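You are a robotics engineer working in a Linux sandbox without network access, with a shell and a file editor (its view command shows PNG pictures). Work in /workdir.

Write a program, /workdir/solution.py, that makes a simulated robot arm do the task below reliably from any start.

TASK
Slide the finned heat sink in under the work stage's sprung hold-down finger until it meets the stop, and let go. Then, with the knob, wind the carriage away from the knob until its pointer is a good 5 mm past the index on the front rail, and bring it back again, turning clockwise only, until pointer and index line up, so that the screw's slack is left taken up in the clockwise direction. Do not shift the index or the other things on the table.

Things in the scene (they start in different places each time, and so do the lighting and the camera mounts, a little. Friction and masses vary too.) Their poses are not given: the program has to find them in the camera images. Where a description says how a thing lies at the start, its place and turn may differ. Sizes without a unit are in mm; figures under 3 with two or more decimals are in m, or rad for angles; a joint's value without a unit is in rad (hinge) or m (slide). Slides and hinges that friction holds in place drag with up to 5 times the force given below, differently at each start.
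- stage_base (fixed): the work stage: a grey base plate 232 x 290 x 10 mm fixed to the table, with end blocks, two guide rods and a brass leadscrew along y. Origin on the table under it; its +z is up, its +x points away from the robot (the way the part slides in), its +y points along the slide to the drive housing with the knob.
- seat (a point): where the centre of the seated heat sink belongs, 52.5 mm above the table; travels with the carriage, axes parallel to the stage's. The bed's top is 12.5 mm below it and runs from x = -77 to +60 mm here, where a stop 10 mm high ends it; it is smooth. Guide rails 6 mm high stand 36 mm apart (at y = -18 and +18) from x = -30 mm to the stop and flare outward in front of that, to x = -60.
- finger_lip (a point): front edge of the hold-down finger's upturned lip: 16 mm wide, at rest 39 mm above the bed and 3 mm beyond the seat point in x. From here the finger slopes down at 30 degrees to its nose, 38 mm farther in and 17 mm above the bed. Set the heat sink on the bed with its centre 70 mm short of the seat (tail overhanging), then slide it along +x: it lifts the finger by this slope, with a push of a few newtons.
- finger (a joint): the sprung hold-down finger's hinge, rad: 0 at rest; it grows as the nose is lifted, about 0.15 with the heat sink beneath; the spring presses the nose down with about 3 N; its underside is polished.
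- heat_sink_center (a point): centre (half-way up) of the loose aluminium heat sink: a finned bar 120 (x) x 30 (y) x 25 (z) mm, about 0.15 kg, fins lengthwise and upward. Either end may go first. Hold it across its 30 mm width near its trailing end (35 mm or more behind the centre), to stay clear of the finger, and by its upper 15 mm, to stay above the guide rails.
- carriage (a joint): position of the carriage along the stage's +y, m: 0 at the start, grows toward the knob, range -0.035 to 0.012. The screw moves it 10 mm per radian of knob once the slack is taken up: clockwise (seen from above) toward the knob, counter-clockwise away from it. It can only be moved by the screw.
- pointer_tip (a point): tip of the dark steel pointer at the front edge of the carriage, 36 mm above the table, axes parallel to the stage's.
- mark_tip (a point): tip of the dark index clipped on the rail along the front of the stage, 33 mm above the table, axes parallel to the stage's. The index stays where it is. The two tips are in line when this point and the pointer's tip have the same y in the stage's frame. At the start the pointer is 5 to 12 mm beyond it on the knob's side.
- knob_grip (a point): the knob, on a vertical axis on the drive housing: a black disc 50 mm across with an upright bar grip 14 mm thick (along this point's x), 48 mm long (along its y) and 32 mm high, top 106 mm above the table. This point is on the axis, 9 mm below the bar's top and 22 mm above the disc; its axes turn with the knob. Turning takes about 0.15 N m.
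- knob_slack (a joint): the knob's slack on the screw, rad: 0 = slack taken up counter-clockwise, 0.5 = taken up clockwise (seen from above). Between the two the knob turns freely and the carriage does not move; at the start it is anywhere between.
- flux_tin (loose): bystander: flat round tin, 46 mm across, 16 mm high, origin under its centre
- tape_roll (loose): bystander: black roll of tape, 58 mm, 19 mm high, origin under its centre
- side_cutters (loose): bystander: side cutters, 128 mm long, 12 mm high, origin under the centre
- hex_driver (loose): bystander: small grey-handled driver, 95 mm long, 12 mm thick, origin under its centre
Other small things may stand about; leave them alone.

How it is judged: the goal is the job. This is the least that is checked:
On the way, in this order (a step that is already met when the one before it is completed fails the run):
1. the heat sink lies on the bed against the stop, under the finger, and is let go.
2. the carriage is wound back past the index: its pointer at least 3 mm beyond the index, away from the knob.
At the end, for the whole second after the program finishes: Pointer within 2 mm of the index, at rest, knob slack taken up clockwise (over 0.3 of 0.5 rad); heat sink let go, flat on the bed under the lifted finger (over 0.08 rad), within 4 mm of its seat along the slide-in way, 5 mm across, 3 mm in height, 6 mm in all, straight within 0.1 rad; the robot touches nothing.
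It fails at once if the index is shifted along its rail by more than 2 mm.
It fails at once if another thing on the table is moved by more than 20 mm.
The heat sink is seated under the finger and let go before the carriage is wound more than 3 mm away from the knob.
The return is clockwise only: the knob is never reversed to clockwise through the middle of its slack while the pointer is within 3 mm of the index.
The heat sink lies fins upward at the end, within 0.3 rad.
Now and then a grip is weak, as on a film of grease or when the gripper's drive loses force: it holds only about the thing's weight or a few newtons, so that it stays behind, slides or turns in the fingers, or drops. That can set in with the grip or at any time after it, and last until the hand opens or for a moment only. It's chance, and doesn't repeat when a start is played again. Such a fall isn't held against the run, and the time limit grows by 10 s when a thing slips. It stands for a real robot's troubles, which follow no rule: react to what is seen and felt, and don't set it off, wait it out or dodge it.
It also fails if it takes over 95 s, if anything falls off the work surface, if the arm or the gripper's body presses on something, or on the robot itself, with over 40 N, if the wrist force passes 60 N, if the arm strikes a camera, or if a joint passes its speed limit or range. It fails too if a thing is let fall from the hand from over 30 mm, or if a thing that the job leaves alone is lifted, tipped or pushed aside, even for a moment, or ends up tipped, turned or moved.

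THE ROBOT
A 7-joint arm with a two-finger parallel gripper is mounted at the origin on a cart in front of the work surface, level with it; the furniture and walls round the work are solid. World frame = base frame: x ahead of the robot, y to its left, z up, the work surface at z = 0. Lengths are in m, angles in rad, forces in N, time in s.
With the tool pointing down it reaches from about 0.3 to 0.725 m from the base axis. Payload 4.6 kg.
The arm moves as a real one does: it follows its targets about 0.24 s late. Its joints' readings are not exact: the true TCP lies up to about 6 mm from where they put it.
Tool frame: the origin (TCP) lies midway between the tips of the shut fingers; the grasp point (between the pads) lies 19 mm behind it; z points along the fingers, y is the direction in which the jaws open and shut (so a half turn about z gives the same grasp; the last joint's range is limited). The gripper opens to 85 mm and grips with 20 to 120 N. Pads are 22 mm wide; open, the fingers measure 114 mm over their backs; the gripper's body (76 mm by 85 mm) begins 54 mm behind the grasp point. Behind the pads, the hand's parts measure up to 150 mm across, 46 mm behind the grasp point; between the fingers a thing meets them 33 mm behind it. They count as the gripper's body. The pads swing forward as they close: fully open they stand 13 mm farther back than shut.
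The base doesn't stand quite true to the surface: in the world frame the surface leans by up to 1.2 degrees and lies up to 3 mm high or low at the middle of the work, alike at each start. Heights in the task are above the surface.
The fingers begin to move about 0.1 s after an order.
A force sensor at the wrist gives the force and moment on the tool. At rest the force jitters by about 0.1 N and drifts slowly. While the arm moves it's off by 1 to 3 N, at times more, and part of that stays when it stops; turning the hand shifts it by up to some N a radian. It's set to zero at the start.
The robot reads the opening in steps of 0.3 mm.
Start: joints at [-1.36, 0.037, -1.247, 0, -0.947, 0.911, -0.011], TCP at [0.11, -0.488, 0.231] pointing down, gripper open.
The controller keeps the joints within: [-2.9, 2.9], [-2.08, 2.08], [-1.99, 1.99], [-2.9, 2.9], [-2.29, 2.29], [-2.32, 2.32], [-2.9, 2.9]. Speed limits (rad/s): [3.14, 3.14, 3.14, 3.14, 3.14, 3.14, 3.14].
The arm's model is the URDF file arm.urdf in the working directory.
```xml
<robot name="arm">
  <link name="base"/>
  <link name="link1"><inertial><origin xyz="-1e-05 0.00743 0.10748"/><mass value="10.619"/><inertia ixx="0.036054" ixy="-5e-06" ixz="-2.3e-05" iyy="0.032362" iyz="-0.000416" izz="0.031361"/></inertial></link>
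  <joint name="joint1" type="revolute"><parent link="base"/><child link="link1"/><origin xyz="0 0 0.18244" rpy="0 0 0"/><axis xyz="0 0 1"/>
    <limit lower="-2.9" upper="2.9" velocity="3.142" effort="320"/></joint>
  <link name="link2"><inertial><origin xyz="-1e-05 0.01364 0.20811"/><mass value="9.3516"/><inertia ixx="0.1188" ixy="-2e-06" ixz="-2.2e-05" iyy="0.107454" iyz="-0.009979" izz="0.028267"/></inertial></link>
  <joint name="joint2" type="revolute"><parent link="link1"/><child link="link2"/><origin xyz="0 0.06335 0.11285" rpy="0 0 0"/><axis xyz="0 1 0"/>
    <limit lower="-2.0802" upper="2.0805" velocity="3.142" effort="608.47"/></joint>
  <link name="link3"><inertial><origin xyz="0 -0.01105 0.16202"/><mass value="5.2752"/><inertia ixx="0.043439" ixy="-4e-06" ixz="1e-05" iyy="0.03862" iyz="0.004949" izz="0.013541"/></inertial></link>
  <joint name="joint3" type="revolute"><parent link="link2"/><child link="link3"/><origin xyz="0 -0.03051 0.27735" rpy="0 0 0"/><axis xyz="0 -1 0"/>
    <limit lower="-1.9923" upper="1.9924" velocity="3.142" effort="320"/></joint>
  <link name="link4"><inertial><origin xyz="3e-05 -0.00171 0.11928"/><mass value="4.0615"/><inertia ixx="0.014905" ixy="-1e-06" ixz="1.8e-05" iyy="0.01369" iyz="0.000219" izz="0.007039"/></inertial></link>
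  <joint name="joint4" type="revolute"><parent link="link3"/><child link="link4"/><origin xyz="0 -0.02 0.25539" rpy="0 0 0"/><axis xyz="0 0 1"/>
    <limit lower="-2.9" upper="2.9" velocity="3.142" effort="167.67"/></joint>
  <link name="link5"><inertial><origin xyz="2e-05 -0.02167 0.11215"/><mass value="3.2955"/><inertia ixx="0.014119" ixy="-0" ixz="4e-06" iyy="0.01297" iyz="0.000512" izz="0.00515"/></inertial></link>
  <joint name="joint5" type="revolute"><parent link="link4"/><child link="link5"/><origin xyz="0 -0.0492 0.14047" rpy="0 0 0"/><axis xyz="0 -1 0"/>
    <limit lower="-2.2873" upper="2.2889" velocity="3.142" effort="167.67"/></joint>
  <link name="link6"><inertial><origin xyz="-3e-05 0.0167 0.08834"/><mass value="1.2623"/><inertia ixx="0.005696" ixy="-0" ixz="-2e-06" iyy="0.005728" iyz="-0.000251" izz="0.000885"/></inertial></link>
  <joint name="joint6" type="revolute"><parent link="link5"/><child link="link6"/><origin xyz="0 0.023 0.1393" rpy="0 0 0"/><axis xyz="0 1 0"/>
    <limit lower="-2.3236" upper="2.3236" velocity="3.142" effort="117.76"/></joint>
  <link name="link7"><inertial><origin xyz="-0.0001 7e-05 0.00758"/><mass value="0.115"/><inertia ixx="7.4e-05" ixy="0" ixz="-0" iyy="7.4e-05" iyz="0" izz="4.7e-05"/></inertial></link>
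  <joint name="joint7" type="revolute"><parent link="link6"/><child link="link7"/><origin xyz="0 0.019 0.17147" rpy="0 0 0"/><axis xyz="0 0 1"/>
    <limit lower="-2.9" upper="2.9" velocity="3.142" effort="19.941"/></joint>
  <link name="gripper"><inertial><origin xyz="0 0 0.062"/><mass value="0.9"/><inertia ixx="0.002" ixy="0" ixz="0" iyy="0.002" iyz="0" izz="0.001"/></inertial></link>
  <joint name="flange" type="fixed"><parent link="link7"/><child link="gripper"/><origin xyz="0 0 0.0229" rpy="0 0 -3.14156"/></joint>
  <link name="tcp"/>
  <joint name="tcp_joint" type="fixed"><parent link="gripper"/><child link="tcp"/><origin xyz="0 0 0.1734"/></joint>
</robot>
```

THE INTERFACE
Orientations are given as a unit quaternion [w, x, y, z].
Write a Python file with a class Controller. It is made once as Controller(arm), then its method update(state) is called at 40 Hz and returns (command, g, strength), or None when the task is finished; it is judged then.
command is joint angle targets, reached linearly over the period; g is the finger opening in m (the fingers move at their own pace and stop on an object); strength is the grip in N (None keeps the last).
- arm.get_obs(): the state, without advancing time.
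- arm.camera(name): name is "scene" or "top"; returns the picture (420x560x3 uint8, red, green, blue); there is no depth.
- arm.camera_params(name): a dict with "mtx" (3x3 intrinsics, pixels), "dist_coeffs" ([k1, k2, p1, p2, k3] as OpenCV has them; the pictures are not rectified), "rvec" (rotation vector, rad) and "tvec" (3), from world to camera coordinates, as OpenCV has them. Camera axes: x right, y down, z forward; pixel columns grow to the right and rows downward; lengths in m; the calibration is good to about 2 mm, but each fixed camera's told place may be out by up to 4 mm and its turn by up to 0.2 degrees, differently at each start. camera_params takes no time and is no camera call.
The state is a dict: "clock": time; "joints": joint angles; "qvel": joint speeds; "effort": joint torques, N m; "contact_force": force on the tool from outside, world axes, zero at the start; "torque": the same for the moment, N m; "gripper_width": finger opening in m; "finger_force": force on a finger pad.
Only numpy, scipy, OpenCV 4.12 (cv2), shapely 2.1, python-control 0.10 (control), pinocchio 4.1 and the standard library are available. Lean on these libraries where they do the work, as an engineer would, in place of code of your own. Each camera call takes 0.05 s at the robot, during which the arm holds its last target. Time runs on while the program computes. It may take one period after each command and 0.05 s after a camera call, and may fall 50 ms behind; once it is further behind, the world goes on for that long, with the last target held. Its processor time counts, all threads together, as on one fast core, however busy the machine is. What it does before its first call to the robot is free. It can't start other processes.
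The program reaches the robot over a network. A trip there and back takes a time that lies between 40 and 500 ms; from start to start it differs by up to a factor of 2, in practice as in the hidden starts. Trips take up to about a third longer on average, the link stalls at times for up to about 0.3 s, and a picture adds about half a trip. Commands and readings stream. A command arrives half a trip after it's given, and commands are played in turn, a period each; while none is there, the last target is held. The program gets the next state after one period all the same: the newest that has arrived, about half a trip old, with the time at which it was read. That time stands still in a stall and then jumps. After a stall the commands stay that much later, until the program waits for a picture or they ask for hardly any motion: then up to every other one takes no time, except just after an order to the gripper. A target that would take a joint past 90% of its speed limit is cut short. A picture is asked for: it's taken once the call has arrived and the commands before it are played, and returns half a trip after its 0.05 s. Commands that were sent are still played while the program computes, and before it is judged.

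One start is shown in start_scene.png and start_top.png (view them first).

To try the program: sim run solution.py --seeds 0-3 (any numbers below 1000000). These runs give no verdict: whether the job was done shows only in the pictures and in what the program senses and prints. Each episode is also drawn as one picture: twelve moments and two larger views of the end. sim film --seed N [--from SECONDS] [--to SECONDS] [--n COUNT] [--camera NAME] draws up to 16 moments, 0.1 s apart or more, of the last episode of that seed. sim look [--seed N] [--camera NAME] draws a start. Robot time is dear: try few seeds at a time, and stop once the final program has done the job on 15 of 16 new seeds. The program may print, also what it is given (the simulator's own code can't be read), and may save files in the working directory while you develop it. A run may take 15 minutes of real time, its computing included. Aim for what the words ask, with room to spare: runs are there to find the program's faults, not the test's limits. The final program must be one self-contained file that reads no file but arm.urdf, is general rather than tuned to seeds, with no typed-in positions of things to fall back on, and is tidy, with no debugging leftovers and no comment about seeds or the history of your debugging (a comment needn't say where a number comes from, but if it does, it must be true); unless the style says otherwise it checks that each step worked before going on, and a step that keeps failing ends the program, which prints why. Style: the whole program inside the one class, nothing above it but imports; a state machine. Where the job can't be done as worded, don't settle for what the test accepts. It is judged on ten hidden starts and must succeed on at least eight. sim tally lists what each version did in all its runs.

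View /workdir/start_scene.png

View /workdir/start_top.png

```bash
cd /workdir; ls -la; sim --help; sim run --help; sim look --help; sim film --help; nproc; python3 -V
```

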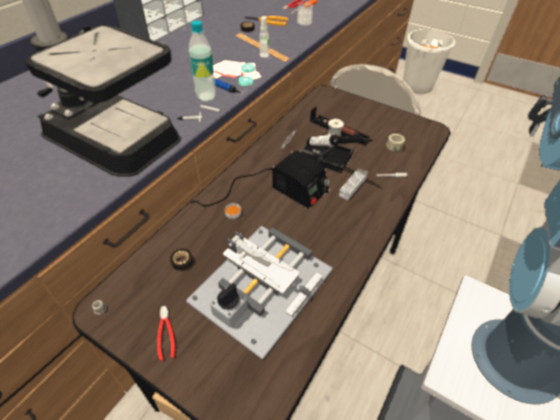

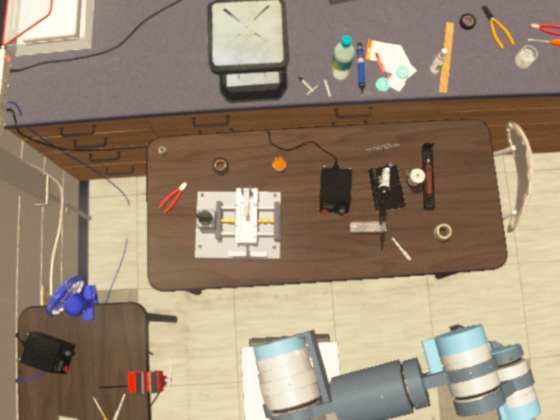

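```text
total 676
drwxr-xr-x  3 agent agent   4096 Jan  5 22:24 .
drwxr-xr-x 23 root  root    4096 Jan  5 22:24 ..
-rw-r--r--  1 agent agent   3485 Jan  1  1970 arm.urdf
drwxr-xr-x  2 agent agent   4096 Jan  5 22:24 pics
-rw-r--r--  1 agent agent 317407 Jan  1  1970 start_scene.png
-rw-r--r--  1 agent agent 355376 Jan  1  1970 start_top.png
usage: sim [-h] {run,look,film,tally} ...

positional arguments:
  {run,look,film,tally}

options:
  -h, --help            show this help message and exit
usage: sim run [-h] [--seeds SEEDS] [--film] program

positional arguments:
  program

options:
  -h, --help     show this help message and exit
  --seeds SEEDS
  --film
usage: sim look [-h] [--seed SEED] [--camera CAMERA]

options:
  -h, --help       show this help message and exit
  --seed SEED
  --camera CAMERA
usage: sim film [-h] [--seed SEED] [--from START] [--to STOP] [--n N]
                [--camera CAMERA]

options:
  -h, --help       show this help message and exit
  --seed SEED
  --from START
  --to STOP
  --n N
  --camera CAMERA
4
Python 3.13.15
```

```bash
cd /workdir; ls pics; python3 -c "
import cv2
a=cv2.imread('start_top.png');b=cv2.imread('start_scene.png')
cv2.imwrite('/tmp/a.png',cv2.resize(a[175:275,185:295],None,fx=9,fy=9,interpolation=cv2.INTER_CUBIC))
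cv2.imwrite('/tmp/b.png',cv2.resize(b[215:360,180:340],None,fx=7,fy=7,interpolation=cv2.INTER_CUBIC))
"; sim look --seed 1; sim look --seed 2 --camera top; ls -la pics; sim tally
```

View /tmp/a.png

View /tmp/b.png

```text
picture: /workdir/pics/look_1.png
picture: /workdir/pics/look_2.png
total 672
drwxr-xr-x 2 agent agent   4096 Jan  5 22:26 .
drwxr-xr-x 3 agent agent   4096 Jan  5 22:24 ..
-rw-r--r-- 1 agent agent 315300 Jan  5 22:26 look_1.png
-rw-r--r-- 1 agent agent 363012 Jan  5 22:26 look_2.png
no runs yet
```

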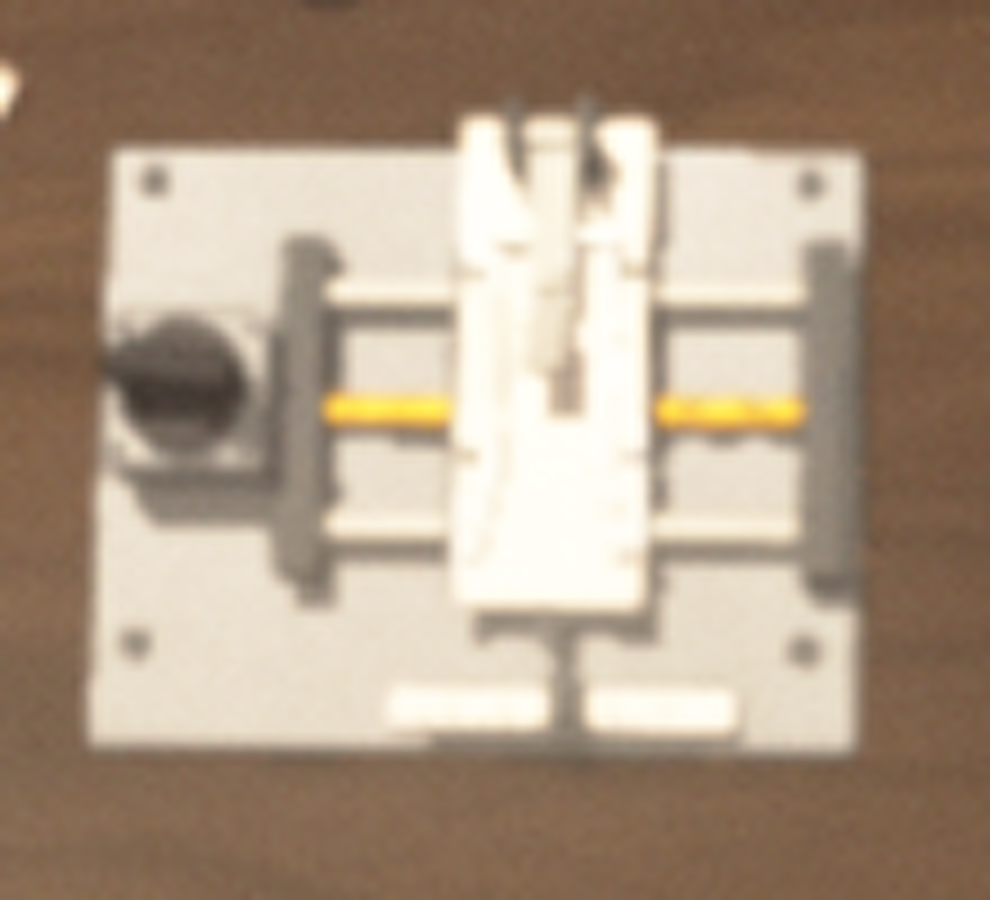

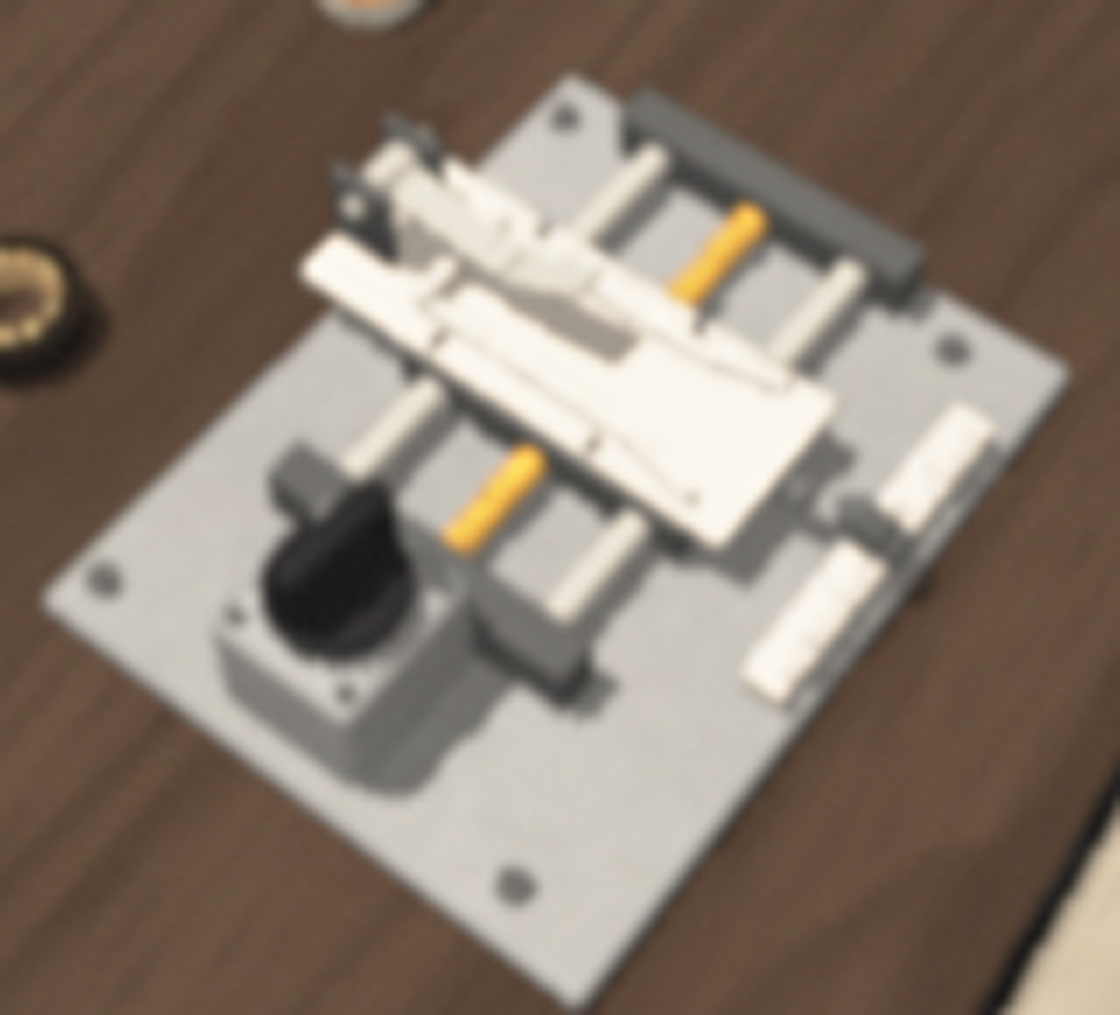

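```bash
cd /workdir; mkdir -p dev data; cat > dev/grab.py <<'E'
import numpy as np, pickle, time, os
class Controller:
    def __init__(s, arm):
        s.arm=arm
    def update(s, st):
        d={'st':st}
        for n in ('top','scene'):
            d[n+'_p']=s.arm.camera_params(n)
            d[n]=[s.arm.camera(n) for _ in range(2)]
        k=len([f for f in os.listdir('data') if f.startswith('g')])
        pickle.dump(d,open('data/g_%d.pkl'%time.time_ns(),'wb'))
        print(st, s.arm.get_obs()['clock'], d['top_p'], d['scene_p'])
        return None
E
time sim run dev/grab.py --seeds 0-1; ls data pics
```

```text
seed 0: ran (2.18 s)
  peaks (forces smoothed over 0.04 s; joint_speed as a share of its limit): {'wrist_N': 0.05, 'joint_speed': 0.0}
  printed:
    {'clock': 0.0, 'joints': array([-1.36029439e+00,  3.71216681e-02, -1.24720844e+00,  6.34424001e-05,
           -9.47185992e-01,  9.10691439e-01, -1.12963648e-02]), 'qvel': array([-0.00377508, -0.00258825, -0.0027739 ,  0.00010798,  0.0013762 ,
            0.00594671,  0.00072997]), 'effort': array([-9.88509229e-01, -5.59853865e+01,  4.82839703e+01, -2.63804899e+00,
            7.00277919e+00,  3.71078115e-02,  4.35015608e-03]), 'contact_force': array([0., 0., 0.]), 'torque': array([-0.00362188, -0.00234277, -0.00544788]), 'finger_force': 0.0, 'gripper_width': 0.085504} 0.825 {'mtx': array([[555.33720331,   0.        , 287.94329533],
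           [  0.        , 555.33720331, 208.32027772],
           [  0.        ,   0.        ,   1.        ]]), 'dist_coeffs': array([-0.14881147,  0.        ,  0.        ,  0.        ,  0.        ]), 'rvec': array([ 2.09382203, -2.09589147,  0.24849551]), 'tvec': array([1.54626269e-03, 6.23478727e-01, 1.77903049e+00])} {'mtx': array([[401.04283913,   0.        , 278.59843766],
           [  0.        , 401.04283913, 204.88851918],
           [  0.        ,   0.        ,   1.        ]]), 'dist_coeffs': array([0.02397225, 0.        , 0.        , 0.        , 0.        ]), 'rvec': array([ 0.63665761, -2.67882971,  1.02322522]), 'tvec': array([0.51218595, 0.26417689, 0.86625946])}
seed 1: ran (2.02 s)
  peaks (forces smoothed over 0.04 s; joint_speed as a share of its limit): {'wrist_N': 0.05, 'joint_speed': 0.0}
  printed:
    {'clock': 0.0, 'joints': array([-1.36029209e+00,  3.71237701e-02, -1.24721163e+00,  6.11593443e-05,
           -9.47185344e-01,  9.10697506e-01, -1.13008983e-02]), 'qvel': array([-0.00320752, -0.00114685,  0.00463103,  0.00346564,  0.0018634 ,
            0.00300063,  0.00184193]), 'effort': array([-9.87874113e-01, -5.59806606e+01,  4.82862422e+01, -2.63242338e+00,
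            7.00698893e+00,  3.89228737e-02,  4.27616178e-03]), 'contact_force': array([0., 0., 0.]), 'torque': array([ 0.00537603, -0.0123001 ,  0.00363911]), 'finger_force': 0.0, 'gripper_width': 0.085504} 0.675 {'mtx': array([[555.33720331,   0.        , 287.94329533],
           [  0.        , 555.33720331, 208.32027772],
           [  0.        ,   0.        ,   1.        ]]), 'dist_coeffs': array([-0.14881147,  0.        ,  0.        ,  0.        ,  0.        ]), 'rvec': array([ 2.04361763, -2.16210335,  0.22813238]), 'tvec': array([0.01613327, 0.59349523, 1.78645121])} {'mtx': array([[401.04283913,   0.        , 278.59843766],
           [  0.        , 401.04283913, 204.88851918],
           [  0.        ,   0.        ,   1.        ]]), 'dist_coeffs': array([0.02397225, 0.        , 0.        , 0.        , 0.        ]), 'rvec': array([ 0.72105908, -2.65279787,  1.01431312]), 'tvec': array([0.54487754, 0.28576355, 0.86054424])}
2 run
data:
g_1799188074712700117.pkl
g_1799188075820830148.pkl

pics:
look_1.png
look_2.png

real	0m7.512s
user	0m0.022s
sys	0m0.018s
```

```bash
cd /workdir; sed -i 's/print(st.*/print(s.arm.get_obs()["clock"])/' dev/grab.py; sim run dev/grab.py --seeds 2-13 | grep -v peaks | tr '\n' ' '; cd data; i=0; for f in $(ls g_*|sort); do mv $f s$i.pkl; i=$((i+1)); done; cd ..
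cat > dev/common.py <<'E'
import numpy as np, cv2, pickle
def load(i): return pickle.load(open('/workdir/data/s%d.pkl'%i,'rb'))
def proj(p,P):
    P=np.asarray(P,float)
    R=cv2.Rodrigues(p['rvec'])[0]; c=P@R.T+p['tvec']; n=c[...,:2]/c[...,2:]
    n=n*(1+p['dist_coeffs'][0]*(n**2).sum(-1,keepdims=True))
    return n*p['mtx'][0,0]+p['mtx'][:2,2]
def save(n,im): cv2.imwrite('/tmp/'+n+'.png',np.clip(im,0,255).astype(np.uint8)[...,::-1] if im.ndim==3 else im)
def grid(L,c):
    L=list(L)
    while len(L)%c: L.append(L[0]*0)
    return np.vstack([np.hstack(L[i:i+c]) for i in range(0,len(L),c)])
E
cd dev; python3 -c "
from common import *
D=[load(i) for i in range(12)]
save('a',grid([d['top'][0][90:330,110:540] for d in D],3))
save('b',grid([d['scene'][0][60:420,60:480] for d in D],4))
for n in ('top','scene'):
  for d in D[:4]:
    p=d[n+'_p'];print(-cv2.Rodrigues(p['rvec'])[0].T@p['tvec'], (d[n][0].astype(float)-d[n][1]).std())
"
```

View /tmp/a.png

View /tmp/b.png

```text
seed 2: ran (2.05 s)   printed:     0.7083 seed 3: ran (2.27 s)   printed:     0.9 seed 4: ran (1.99 s)   printed:     0.65 seed 5: ran (1.97 s)   printed:     0.6333 seed 6: ran (2.39 s)   printed:     0.95 seed 7: ran (2.07 s)   printed:     0.7333 seed 8: ran (1.98 s)   printed:     0.6417 seed 9: ran (2.25 s)   printed:     0.8917 seed 10: ran (2.04 s)   printed:     0.7 seed 11: ran (2.0 s)   printed:     0.6583 seed 12: ran (2.18 s)   printed:     0.825 seed 13: ran (2.0 s)   printed:     0.6583 12 run [ 0.1898536  -0.01268507  1.87288534] 2.3649804785298034
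[ 1.87547727e-01 -1.24711692e-03  1.87576702e+00] 2.392060740292497
[ 0.17385819 -0.01932291  1.89919681] 2.474648714311539
[ 0.18942882 -0.01986166  1.8948357 ] 2.36551633593256
[0.26420926 0.58476279 0.84103191] 0.9863215815680725
[0.24899574 0.56697467 0.83610416] 0.9614582296226365
[0.24476716 0.5650355  0.84659407] 1.021541080188584
[0.25358743 0.57624883 0.85091491] 1.0323602231709084
```

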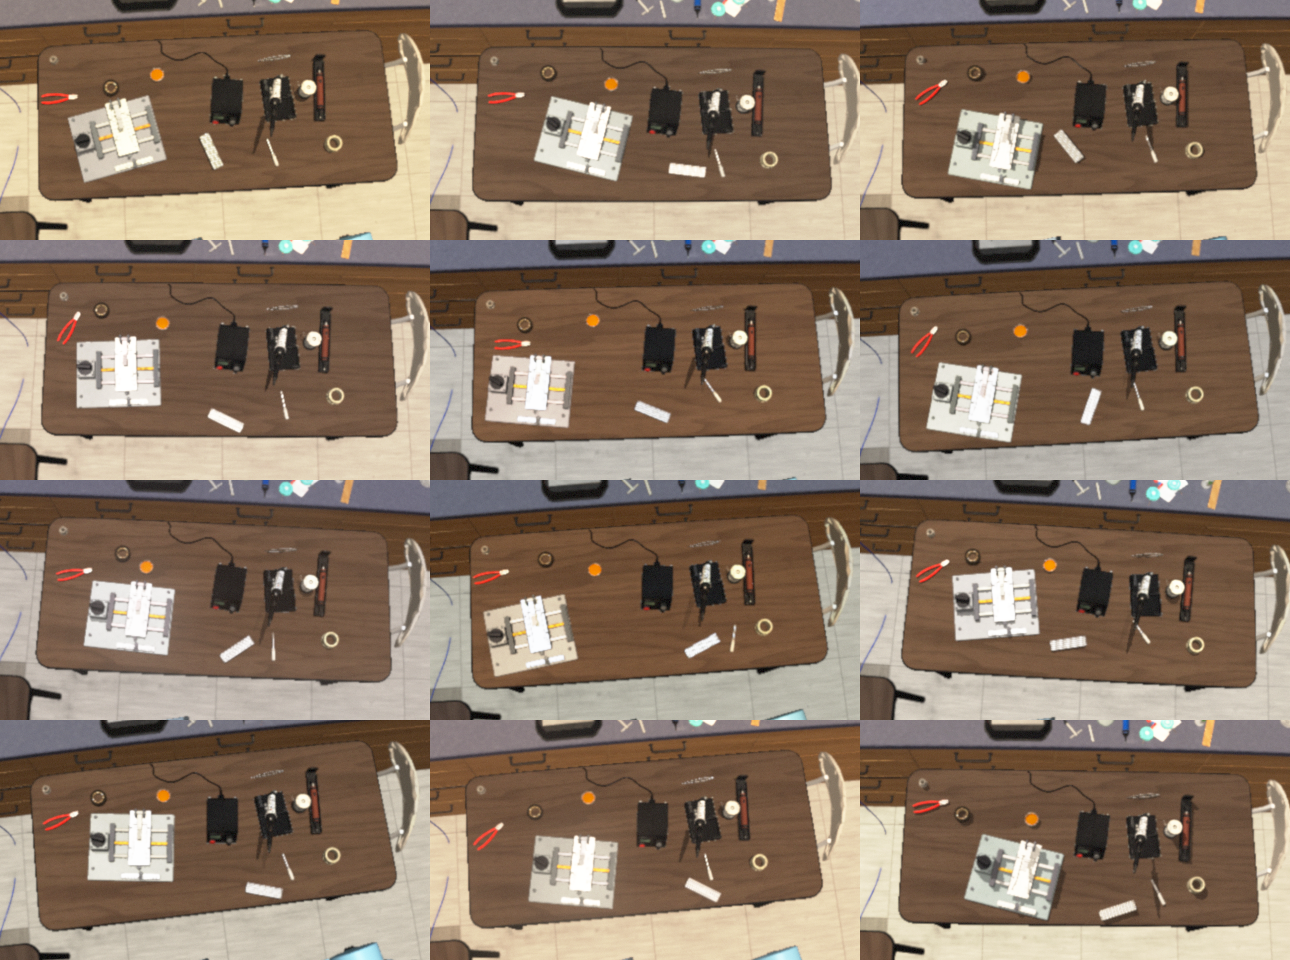

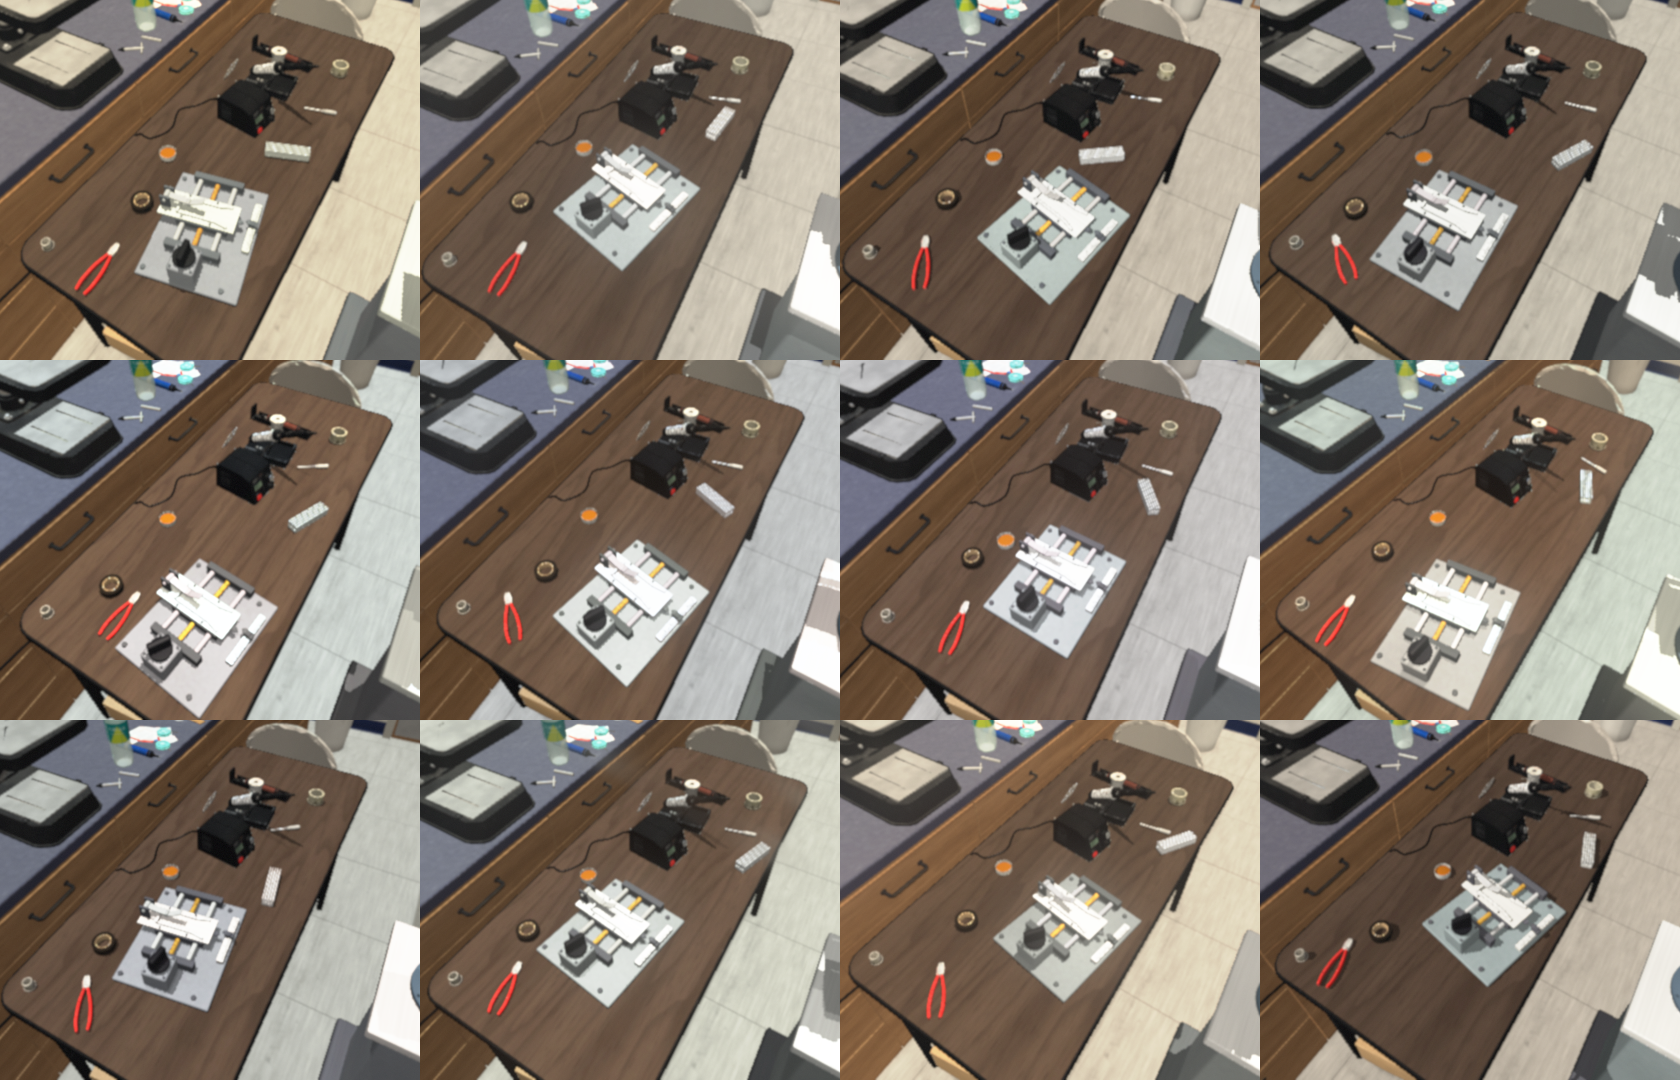

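```bash
cd /workdir/dev; cat >> common.py <<'E'
from scipy.optimize import least_squares
from scipy.ndimage import map_coordinates, gaussian_filter1d
def Rz(a): return np.array([[np.cos(a),-np.sin(a),0],[np.sin(a),np.cos(a),0],[0,0,1]])
def rect(im,p,xs,ys,z,o=np.zeros(3),R=np.eye(3)):
    X,Y=np.meshgrid(xs,ys,indexing='ij'); P=np.stack([X,Y,X*0+z],-1)@R.T+o
    return cv2.remap(im.astype(np.float32),proj(p,P).astype(np.float32),None,cv2.INTER_CUBIC)
def img(d,n): return np.mean(d[n],0).astype(np.float32)
def coarse(d):
    xs=np.arange(.2,.8,.002);ys=np.arange(-.6,.6,.002)
    r=rect(img(d,'top'),d['top_p'],xs,ys,.01)
    m=(r.min(2)>120).astype(np.uint8)
    m=cv2.morphologyEx(m,cv2.MORPH_OPEN,np.ones((3,3)))
    for c in cv2.findContours(m,cv2.RETR_LIST,cv2.CHAIN_APPROX_NONE)[0]:
        (u,v),(w,h),a=cv2.minAreaRect(c)
        if 105<min(w,h)<135 and 135<max(w,h)<160:
            a=np.radians(a)
            if w>h:a+=np.pi/2
            yaw=(np.arctan2(np.cos(a),np.sin(a))+np.pi/2)%np.pi-np.pi/2
            return np.array([.2+v*.002,-.6+u*.002,yaw])
def edges(g,p,P,N,rng):
    s=np.linspace(-rng,rng,41)
    uv=proj(p,P[:,None]+N[:,None]*s[None,:,None])
    v=map_coordinates(g,[uv[...,1],uv[...,0]],order=3)
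    dv=-np.gradient(v,axis=1); k=dv[:,1:-1].argmax(1)+1;i=np.arange(len(P))
    a,b,c=dv[i,k-1],dv[i,k],dv[i,k+1]
    return s[k]+np.clip(.5*(a-c)/(a-2*b+c-1e-9),-1,1)*(s[1]-s[0])
def platepts():
    P=[];N=[]
    for t in np.linspace(-.93,.93,40):
        for s in(-1,1):
            P+=[[s*.116,t*.145,.01],[t*.116,s*.145,.01]];N+=[[s,0,0],[0,s,0]]
    return np.array(P),np.array(N,float)
def fitplate(d,n,x):
    P,N=platepts(); g=img(d,n).mean(2); x=np.r_[x,0,0]
    for rng in(.02,.008,.005,.005):
        R=Rz(x[2]);Q=P+N*np.r_[x[3:],0];W=Q@R.T+[x[0],x[1],0];M=N@R.T
        e=edges(g,d[n+'_p'],W,M,rng)
        J=np.c_[M[:,:2],np.cross(Q,N)[:,2],abs(N[:,:2])]
        x=x+least_squares(lambda u:J@u-e,np.zeros(5),loss='cauchy',f_scale=rng/10).x
    return x
E
cat > a1.py <<'E'
from common import *
np.set_printoptions(precision=1,suppress=True,linewidth=150)
A={};F=[]
xs=np.arange(.16,-.14,-.0004);ys=np.arange(.16,-.16,-.0004)
for i in range(14):
    d=load(i);x=coarse(d);f={n:fitplate(d,n,x) for n in('top','scene')};F.append(f)
    print(i,f['top']*1e3,(f['scene']-np.r_[f['top'][:3],0,0])*1e3)
    for n in f:
        for z in(.01,.04):
            A[n,z]=A.get((n,z),0)+rect(img(d,n),d[n+'_p'],xs,ys,z,np.r_[f[n][:2],0],Rz(f[n][2]))/14
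pickle.dump(F,open('F.pkl','wb'))
save('a',grid(A.values(),2))
E
python3 a1.py
```

View /tmp/a.png

```text
0 [549.4 196.9 224.6   0.3   0.1] [ 4.8 -2.6 -2.7 -0.1 -0.4]
1 [ 571.5   87.4 -245.2    0.6   -0.7] [-7.6 -0.8 -3.7  1.5 -0.2]
2 [ 520.5  140.6 -205.     0.4    0.5] [-5.9  5.7 -2.9  0.6 -0.7]
3 [566.1 197.3  44.8   0.5  -0. ] [ 3.5  3.6 -4.5  1.   1.2]
4 [ 524.8  260.9 -111.4   -0.1    0.3] [ 5.   0.8  4.7  0.7 -0.4]
5 [ 506.4  204.  -215.     0.     0.3] [ 4.7 -0.   4.9  1.  -0.3]
6 [543.  145.7 -61.    0.5   0.4] [ 2.4  1.8 -4.4  1.2  0.7]
7 [524.6 259.1 142.6   0.2   0.2] [ 5.9  0.4 -0.8  0.5  0.1]
8 [602.8 152.7 138.8   0.6   0.1] [-8.2  5.1 -3.2  1.  -3. ]
9 [ 609.3  130.  -135.6    0.6    0. ] [-1.2 -1.1 -7.9 -4.  -0.5]
10 [ 519.8   99.3 -176.3   -0.2    0.1] [-0.   0.1 -4.9  1.2 -0.5]
11 [ 507.5   71.2 -235.1    0.2    0.4] [ 3.5  2.1 -5.8  1.7  0.7]
12 [ 519.2  165.8 -162.9    0.5    0.5] [-1.2 -4.  -1.3  0.8  0.2]
13 [ 588.1   87.4 -120.8    0.6    0.6] [-4.7 -0.1 -3.7  2.   0.3]
```

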